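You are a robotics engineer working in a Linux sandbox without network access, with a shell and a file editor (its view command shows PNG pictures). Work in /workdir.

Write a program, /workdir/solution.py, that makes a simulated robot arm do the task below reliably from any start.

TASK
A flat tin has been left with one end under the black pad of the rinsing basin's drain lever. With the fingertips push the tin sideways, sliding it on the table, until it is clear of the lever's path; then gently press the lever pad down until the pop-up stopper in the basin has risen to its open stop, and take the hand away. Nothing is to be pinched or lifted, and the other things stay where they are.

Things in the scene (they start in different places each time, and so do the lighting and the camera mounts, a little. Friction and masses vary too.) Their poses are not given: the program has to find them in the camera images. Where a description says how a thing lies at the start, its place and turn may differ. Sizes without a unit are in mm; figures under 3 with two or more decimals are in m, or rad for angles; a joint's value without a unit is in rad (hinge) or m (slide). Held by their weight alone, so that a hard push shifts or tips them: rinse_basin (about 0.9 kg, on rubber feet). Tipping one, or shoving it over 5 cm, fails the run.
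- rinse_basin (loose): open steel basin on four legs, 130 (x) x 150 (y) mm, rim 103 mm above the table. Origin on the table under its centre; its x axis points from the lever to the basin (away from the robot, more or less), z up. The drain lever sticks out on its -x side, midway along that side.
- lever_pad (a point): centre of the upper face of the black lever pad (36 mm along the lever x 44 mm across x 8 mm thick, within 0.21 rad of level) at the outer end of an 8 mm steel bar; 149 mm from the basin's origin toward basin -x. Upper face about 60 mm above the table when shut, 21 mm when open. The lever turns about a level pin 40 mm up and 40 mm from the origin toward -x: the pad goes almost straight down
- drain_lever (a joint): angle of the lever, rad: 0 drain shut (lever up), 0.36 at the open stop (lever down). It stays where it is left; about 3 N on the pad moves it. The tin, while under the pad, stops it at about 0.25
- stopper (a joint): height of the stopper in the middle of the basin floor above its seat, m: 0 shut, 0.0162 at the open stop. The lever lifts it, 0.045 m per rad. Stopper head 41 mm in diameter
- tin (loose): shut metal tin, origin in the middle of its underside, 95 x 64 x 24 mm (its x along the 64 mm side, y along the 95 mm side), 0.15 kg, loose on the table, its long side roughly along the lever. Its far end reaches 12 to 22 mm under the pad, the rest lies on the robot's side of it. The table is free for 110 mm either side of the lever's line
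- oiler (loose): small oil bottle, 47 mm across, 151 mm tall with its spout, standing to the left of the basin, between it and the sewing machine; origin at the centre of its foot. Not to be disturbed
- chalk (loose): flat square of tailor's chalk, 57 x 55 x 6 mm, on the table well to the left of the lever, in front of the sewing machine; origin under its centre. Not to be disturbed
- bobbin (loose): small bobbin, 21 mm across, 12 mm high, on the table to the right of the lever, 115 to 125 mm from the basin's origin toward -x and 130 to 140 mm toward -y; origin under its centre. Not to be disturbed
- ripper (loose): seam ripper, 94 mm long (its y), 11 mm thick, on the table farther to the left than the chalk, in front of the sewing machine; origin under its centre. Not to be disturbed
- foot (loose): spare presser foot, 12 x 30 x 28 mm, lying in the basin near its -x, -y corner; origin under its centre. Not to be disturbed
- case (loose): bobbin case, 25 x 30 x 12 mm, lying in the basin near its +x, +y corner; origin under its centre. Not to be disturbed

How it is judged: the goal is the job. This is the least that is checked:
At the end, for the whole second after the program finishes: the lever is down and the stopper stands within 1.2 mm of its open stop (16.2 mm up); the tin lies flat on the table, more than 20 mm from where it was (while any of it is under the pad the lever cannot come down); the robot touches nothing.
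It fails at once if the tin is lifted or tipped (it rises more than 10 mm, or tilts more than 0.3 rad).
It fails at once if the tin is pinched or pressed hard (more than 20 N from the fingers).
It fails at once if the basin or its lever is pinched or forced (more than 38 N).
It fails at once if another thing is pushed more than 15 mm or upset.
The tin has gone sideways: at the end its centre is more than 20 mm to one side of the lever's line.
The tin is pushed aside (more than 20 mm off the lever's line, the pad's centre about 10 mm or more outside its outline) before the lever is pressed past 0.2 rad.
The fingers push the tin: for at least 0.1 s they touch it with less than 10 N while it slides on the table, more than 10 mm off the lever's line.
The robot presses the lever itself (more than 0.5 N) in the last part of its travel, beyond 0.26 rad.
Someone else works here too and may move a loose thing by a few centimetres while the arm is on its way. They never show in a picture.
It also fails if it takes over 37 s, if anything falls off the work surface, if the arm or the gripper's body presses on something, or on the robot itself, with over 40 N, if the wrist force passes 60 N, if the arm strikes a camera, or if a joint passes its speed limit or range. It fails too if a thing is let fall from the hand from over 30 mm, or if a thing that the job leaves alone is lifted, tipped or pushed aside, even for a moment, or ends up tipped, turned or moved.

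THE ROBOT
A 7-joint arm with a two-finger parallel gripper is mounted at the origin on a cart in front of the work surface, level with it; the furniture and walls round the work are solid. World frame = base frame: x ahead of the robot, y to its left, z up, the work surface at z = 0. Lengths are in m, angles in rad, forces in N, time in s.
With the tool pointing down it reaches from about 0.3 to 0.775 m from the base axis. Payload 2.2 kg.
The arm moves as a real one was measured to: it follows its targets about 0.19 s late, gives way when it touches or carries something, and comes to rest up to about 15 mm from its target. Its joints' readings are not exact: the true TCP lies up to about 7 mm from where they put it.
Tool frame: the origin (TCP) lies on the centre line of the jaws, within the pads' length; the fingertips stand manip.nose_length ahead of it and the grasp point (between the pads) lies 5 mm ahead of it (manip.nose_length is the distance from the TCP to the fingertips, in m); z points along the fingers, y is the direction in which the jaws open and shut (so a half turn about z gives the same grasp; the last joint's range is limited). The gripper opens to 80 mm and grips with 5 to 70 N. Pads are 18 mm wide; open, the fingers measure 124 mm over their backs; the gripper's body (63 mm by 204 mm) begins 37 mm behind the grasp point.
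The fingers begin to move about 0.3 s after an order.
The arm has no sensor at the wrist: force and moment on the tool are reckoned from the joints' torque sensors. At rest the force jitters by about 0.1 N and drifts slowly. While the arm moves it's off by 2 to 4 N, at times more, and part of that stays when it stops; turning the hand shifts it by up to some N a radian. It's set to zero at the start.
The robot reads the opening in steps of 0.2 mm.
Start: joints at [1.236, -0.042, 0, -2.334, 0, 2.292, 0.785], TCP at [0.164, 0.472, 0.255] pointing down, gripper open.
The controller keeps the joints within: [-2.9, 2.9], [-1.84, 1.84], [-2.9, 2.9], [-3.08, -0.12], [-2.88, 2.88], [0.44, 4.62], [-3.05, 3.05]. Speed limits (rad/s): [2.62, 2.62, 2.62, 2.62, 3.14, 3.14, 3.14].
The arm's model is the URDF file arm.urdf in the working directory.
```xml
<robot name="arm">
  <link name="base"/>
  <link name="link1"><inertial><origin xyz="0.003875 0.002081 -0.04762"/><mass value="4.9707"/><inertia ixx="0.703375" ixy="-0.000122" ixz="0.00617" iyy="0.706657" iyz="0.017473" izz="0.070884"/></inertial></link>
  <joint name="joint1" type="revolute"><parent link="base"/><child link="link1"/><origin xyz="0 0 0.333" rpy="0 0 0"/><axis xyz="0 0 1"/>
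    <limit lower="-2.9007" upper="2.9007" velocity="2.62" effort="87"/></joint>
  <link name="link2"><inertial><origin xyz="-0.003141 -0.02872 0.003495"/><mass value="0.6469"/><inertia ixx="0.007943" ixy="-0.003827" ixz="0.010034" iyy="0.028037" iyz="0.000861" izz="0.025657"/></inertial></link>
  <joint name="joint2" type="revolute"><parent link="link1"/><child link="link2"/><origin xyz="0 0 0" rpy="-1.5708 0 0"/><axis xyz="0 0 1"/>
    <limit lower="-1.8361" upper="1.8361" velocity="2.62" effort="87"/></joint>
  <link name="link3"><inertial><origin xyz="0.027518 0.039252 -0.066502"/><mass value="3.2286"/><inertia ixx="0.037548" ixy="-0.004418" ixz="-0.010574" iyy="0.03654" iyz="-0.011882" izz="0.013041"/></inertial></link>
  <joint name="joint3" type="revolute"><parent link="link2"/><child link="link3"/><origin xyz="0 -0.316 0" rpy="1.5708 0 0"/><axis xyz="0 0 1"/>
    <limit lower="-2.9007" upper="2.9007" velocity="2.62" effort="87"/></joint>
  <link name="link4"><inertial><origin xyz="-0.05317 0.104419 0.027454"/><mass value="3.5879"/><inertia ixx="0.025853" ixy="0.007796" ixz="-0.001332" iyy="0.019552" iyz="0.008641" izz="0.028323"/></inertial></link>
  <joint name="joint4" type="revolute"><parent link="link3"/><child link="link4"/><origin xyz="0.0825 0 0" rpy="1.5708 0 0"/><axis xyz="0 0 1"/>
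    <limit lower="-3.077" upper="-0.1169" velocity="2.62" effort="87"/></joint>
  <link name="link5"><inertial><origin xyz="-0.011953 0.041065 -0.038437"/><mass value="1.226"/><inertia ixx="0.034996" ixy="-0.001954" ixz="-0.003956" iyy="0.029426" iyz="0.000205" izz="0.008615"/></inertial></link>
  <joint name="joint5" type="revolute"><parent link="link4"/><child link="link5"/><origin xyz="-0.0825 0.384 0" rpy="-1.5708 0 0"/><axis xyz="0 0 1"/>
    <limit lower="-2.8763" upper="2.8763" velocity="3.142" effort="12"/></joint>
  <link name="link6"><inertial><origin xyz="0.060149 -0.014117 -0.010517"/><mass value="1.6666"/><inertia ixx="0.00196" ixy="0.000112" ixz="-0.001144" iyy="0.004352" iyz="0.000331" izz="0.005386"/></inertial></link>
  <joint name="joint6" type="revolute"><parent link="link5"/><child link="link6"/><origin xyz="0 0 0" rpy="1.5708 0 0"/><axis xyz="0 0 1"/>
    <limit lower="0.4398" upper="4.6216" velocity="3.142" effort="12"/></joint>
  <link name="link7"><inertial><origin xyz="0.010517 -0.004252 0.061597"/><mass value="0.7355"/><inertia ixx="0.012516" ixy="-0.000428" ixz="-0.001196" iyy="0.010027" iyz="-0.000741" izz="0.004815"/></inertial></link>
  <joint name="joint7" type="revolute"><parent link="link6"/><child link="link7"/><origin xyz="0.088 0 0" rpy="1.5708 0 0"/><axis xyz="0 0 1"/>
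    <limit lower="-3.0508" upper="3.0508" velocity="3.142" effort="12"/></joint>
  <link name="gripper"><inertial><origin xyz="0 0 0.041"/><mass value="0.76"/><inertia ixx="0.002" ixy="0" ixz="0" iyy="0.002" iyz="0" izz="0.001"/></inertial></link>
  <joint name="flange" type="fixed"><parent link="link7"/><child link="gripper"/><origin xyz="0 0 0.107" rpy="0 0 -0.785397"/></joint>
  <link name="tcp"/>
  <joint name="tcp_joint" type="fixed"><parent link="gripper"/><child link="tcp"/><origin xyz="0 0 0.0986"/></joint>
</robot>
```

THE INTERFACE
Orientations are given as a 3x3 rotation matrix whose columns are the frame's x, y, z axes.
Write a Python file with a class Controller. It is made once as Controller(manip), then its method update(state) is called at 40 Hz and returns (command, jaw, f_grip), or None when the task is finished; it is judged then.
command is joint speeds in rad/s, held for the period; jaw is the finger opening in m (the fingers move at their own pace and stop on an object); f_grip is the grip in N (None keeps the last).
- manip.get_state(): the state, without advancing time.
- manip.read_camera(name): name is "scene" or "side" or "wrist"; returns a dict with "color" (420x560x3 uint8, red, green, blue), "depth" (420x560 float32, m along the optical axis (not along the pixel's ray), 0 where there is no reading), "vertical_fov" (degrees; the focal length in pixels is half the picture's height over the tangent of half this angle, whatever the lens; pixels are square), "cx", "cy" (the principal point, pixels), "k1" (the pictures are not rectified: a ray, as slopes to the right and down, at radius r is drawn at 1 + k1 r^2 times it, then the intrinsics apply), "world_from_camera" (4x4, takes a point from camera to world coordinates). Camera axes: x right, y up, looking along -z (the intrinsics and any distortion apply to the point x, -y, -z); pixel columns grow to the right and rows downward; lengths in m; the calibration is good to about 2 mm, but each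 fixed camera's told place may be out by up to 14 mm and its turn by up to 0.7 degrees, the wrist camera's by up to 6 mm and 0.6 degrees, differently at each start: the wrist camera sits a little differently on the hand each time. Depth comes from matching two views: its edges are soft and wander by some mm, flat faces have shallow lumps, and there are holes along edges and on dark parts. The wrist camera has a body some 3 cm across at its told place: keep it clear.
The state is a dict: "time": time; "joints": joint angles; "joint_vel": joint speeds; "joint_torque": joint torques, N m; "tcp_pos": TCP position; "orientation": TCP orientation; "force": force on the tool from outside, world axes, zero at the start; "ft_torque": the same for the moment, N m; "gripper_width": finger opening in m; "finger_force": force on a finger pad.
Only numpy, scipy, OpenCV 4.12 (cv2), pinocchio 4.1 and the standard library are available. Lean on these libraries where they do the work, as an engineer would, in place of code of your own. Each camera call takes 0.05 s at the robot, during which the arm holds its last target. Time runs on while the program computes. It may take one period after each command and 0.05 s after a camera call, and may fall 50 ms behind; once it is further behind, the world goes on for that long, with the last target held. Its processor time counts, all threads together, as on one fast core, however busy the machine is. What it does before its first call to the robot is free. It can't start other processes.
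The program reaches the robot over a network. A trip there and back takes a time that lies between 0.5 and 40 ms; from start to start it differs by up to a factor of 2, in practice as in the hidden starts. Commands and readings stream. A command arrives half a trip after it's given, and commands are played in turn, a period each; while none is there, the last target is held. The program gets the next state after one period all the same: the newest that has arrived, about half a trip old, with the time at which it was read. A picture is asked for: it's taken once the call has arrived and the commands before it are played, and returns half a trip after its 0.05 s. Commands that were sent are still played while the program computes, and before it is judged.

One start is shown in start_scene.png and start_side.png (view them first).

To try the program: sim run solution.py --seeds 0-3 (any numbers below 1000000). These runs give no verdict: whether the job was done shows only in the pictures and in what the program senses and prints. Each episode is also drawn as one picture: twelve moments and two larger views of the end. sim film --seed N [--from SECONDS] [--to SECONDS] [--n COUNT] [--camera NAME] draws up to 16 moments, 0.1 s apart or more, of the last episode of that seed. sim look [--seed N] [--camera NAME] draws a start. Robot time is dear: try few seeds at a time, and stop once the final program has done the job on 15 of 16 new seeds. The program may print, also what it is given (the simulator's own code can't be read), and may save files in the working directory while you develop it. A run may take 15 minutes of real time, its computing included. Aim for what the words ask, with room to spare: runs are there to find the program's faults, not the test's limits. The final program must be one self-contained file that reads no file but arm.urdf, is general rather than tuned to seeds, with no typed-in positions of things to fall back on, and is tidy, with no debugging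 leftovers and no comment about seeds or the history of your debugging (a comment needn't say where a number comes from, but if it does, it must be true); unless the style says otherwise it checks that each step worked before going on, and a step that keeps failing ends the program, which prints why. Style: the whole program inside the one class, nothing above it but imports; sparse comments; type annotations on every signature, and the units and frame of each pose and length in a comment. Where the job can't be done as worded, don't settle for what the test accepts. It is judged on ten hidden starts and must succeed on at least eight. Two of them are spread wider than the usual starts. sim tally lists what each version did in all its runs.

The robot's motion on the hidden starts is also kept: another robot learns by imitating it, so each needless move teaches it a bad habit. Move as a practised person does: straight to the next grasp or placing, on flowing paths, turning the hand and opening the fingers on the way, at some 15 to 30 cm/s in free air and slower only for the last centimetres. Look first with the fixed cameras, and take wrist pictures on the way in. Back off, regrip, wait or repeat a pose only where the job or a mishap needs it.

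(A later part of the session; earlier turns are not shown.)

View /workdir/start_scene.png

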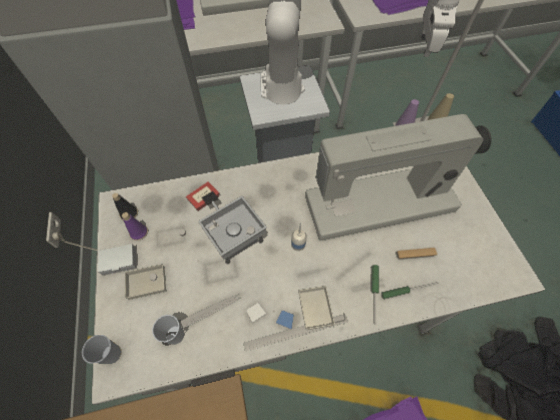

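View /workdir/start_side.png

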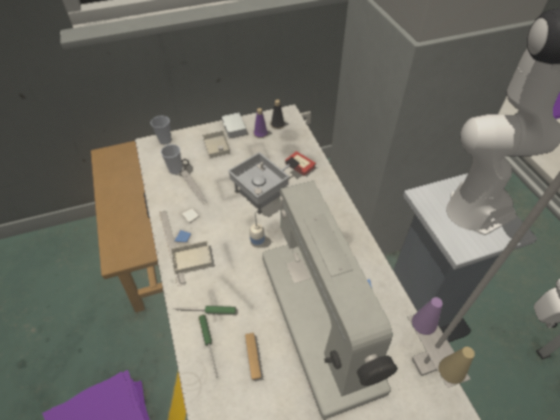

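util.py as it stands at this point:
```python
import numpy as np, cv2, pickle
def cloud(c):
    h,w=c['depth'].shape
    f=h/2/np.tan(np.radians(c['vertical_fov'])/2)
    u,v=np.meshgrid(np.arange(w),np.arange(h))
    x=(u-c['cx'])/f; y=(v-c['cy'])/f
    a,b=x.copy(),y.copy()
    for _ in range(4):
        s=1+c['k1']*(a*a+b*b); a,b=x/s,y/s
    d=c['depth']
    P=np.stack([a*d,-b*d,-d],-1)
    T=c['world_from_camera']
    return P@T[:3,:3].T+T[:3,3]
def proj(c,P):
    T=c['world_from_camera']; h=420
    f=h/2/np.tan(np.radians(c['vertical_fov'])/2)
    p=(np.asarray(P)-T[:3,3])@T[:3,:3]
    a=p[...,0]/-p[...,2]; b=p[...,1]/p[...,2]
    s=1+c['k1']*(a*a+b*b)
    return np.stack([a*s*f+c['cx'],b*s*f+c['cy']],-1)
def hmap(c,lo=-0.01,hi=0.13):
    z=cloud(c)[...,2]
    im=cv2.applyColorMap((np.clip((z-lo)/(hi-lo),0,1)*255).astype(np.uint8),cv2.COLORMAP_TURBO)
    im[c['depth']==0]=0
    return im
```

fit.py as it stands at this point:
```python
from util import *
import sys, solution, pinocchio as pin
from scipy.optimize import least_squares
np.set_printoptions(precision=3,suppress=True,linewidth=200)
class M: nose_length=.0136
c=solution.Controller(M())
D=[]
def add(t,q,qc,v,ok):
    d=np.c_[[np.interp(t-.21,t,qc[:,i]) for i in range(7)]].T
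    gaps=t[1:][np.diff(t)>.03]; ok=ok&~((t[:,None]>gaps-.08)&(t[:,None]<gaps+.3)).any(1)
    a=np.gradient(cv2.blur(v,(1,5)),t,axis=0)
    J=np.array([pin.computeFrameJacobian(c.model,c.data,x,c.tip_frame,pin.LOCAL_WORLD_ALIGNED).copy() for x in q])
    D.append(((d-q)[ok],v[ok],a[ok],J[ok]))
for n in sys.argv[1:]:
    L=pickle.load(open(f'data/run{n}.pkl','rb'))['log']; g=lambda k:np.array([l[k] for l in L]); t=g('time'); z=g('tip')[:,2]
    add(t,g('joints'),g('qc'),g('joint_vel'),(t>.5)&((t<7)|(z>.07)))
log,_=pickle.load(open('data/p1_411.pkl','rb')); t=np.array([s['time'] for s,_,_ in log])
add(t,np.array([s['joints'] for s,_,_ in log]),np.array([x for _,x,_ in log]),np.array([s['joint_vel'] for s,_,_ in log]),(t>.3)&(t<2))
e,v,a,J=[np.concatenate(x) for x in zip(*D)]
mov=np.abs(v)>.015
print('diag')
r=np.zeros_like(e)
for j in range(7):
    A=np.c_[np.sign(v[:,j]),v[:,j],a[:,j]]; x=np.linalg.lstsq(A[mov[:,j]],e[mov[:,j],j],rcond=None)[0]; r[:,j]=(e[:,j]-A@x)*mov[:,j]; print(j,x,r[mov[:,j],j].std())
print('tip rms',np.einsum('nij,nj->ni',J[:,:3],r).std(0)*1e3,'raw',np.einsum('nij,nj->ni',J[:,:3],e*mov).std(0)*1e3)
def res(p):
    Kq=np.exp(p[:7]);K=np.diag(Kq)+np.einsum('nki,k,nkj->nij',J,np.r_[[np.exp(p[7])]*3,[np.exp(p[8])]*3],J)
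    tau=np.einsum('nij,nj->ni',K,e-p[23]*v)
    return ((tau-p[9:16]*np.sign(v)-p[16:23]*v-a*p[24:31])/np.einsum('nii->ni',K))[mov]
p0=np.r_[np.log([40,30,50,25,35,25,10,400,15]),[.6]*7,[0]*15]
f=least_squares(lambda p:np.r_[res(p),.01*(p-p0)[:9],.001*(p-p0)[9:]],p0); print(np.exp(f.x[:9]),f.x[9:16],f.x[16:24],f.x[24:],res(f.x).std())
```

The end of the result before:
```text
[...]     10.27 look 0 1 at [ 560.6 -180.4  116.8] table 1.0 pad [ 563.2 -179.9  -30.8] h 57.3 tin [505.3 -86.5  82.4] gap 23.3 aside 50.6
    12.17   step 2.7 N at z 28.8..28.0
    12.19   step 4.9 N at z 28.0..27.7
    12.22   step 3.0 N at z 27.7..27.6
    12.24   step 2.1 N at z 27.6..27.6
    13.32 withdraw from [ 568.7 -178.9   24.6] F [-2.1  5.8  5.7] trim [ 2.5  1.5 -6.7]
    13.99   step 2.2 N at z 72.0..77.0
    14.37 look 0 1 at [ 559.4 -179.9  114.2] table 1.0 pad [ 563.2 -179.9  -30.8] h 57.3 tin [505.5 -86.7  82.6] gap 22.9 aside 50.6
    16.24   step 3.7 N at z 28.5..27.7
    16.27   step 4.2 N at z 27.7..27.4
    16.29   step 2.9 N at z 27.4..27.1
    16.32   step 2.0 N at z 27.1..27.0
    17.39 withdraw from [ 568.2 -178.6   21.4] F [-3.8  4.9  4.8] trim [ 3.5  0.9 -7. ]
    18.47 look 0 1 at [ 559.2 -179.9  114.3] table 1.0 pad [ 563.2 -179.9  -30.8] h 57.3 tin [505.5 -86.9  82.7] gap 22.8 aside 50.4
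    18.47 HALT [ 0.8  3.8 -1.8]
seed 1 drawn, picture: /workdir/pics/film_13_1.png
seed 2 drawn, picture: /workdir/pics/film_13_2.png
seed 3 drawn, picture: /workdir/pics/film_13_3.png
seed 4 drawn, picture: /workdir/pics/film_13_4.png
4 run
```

```bash
cd /workdir; python3 an.py 4; cp pics/b.png pics/c.png; python3 an.py 1; cp pics/b.png pics/d.png; python3 an.py 2
```

View /workdir/pics/a.png

View /workdir/pics/c.png

View /workdir/pics/d.png

View /workdir/pics/film_13_4.png

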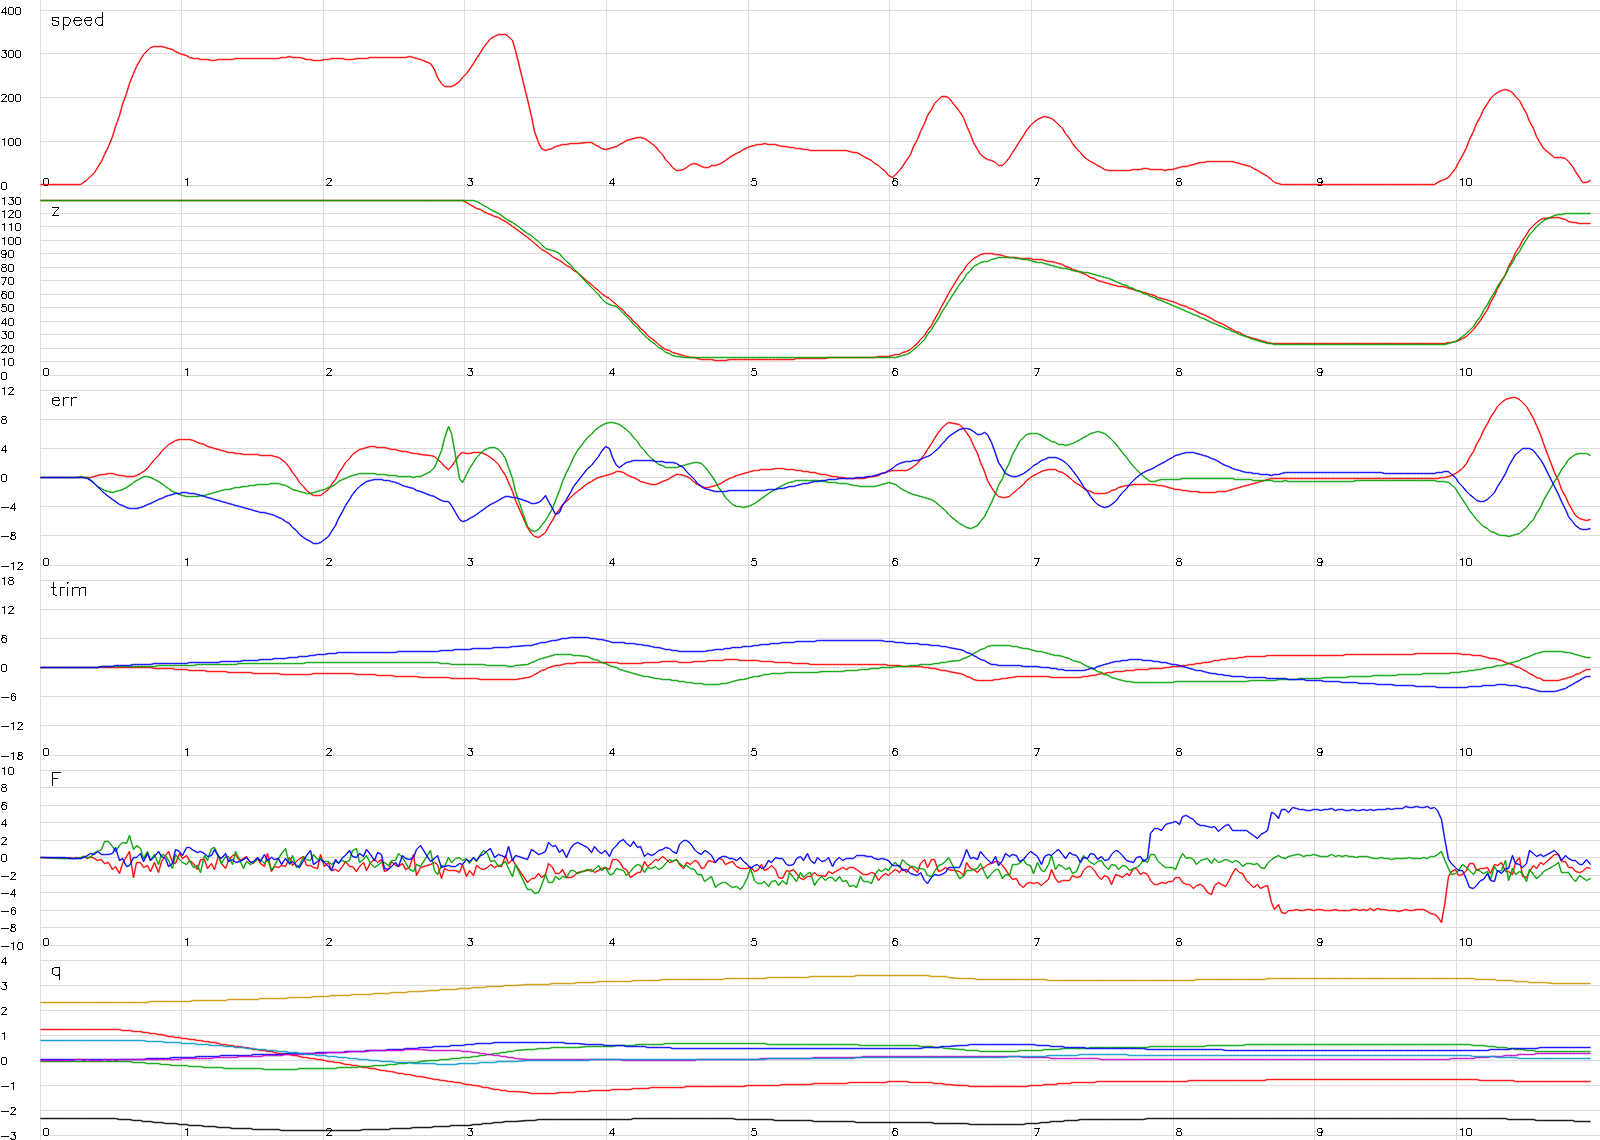

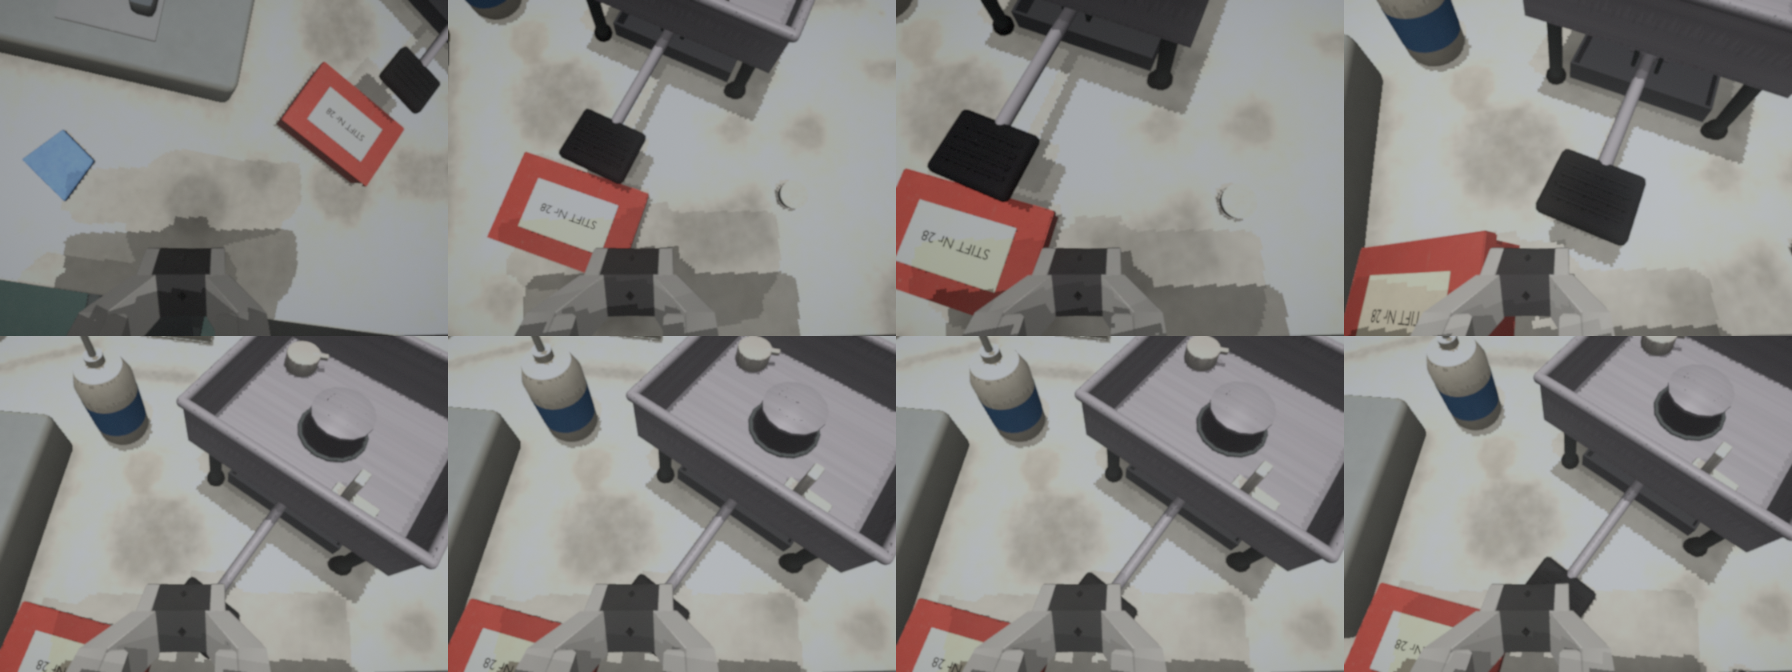

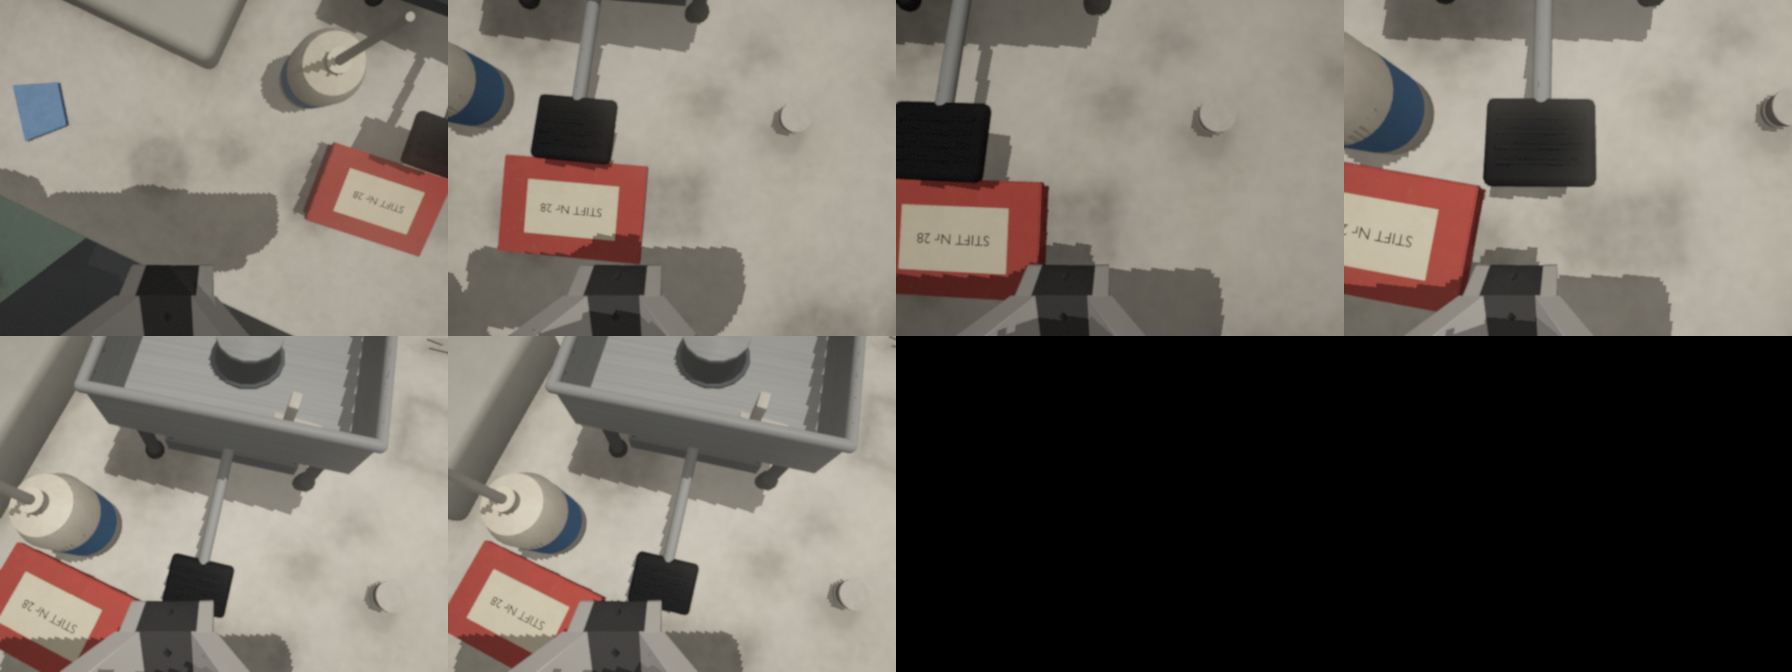

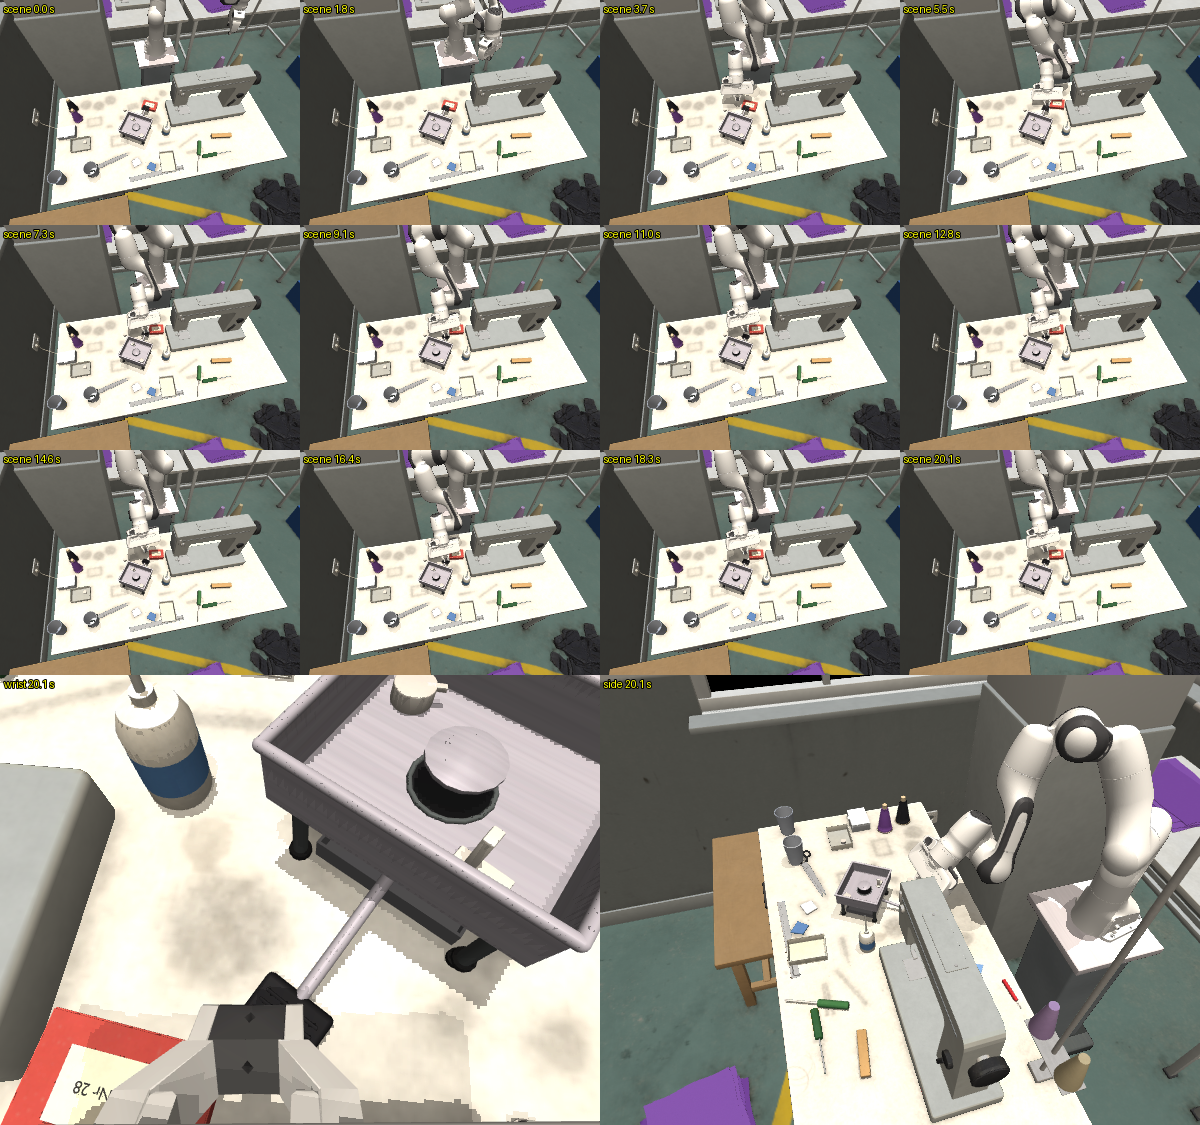

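```bash
cd /workdir; sim tally; cat > diff.py <<'E'
from util import *
import sys
ims=[]
for n in sys.argv[1:]:
    R=pickle.load(open(f'data/run{n}.pkl','rb')); S=[p[2] for p in R['pics'] if p[1]=='scene']
    a,b=[s['color'][150:300,140:370,::-1] for s in (S[0],S[-1])]
    d=np.clip(cv2.absdiff(a,b).astype(int)*3,0,255).astype(np.uint8)
    im=cv2.resize(np.hstack([b,d]),None,fx=2,fy=2,interpolation=cv2.INTER_CUBIC); cv2.putText(im,n,(5,20),0,.7,(0,255,255),2); ims.append(im)
if len(ims)%2: ims.append(ims[0]*0)
cv2.imwrite('pics/a.png',np.vstack([np.hstack(ims[i:i+2]) for i in range(0,len(ims),2)]))
E
python3 diff.py 0 1 2 3 4
```

View /workdir/pics/a.png

```text
version 1, probe0.py: 6 runs, on seeds 0-5; peak wrist force 0 N, highest fall 0 mm, largest shift of a thing to be left alone 0 mm
version 2, probe1.py: 2 runs, on seeds 0,25; peak wrist force 3 N, highest fall 0 mm, largest shift of a thing to be left alone 0 mm
version 3, dev.py: 1 runs, on seeds 0; peak wrist force 7 N, highest fall 0 mm, largest shift of a thing to be left alone 4 mm
version 4, dev.py: 4 runs, on seeds 1-4; peak wrist force 10 N, highest fall 10 mm, largest shift of a thing to be left alone 3 mm
The program as it stands hasn't run.
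```

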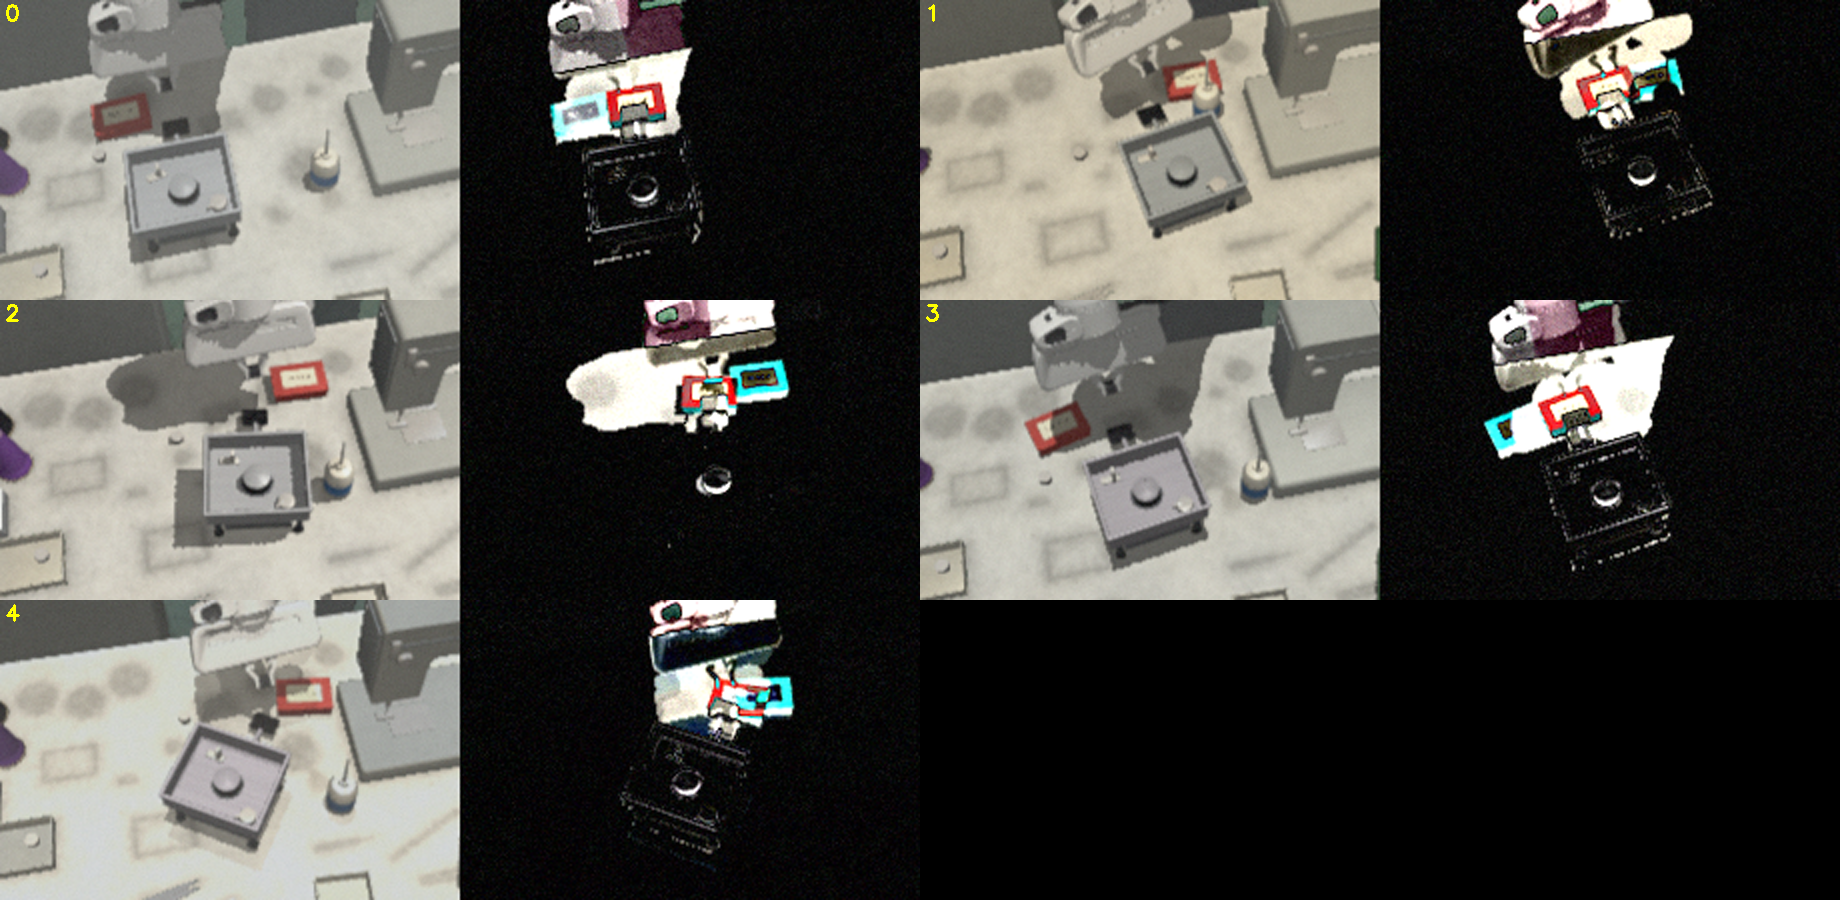

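```bash
cd /workdir; sim film --seed 4 --from 4.9 --to 6.4 --n 16 --camera wrist; python3 an.py 4
```

View /workdir/pics/a.png

```text
picture: /workdir/pics/part_0_4.png
```

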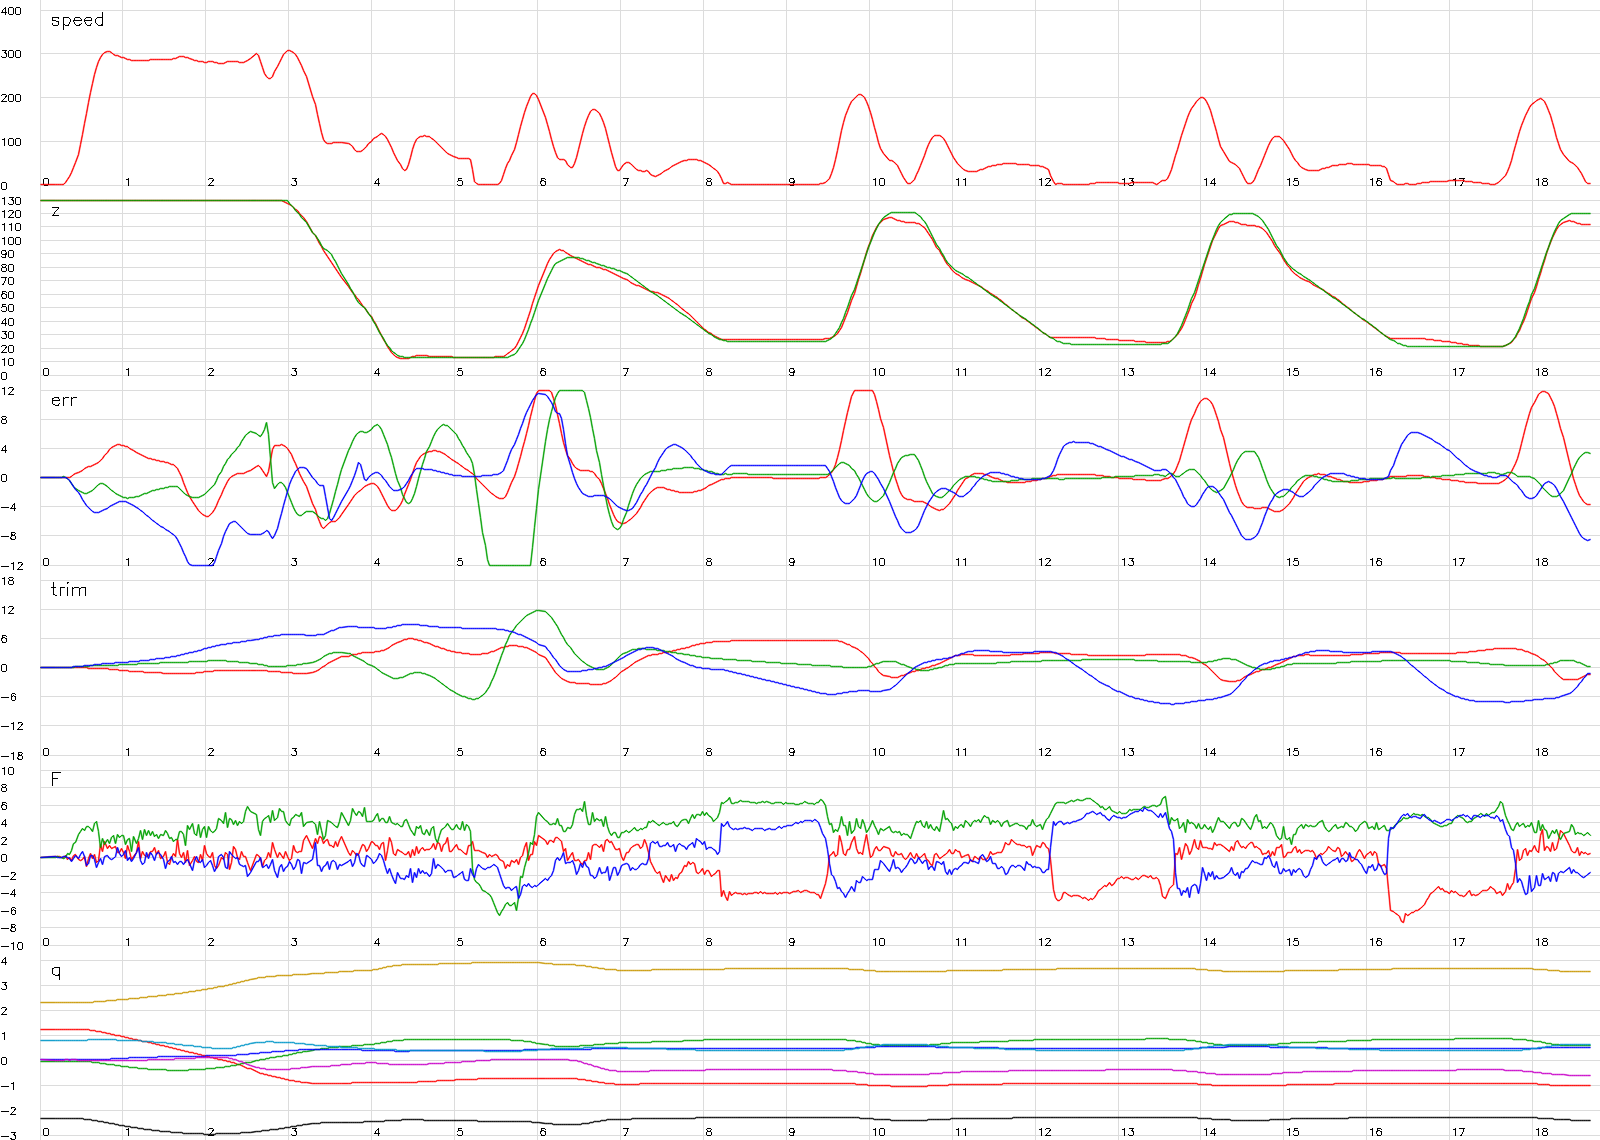

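View /workdir/pics/part_0_4.png

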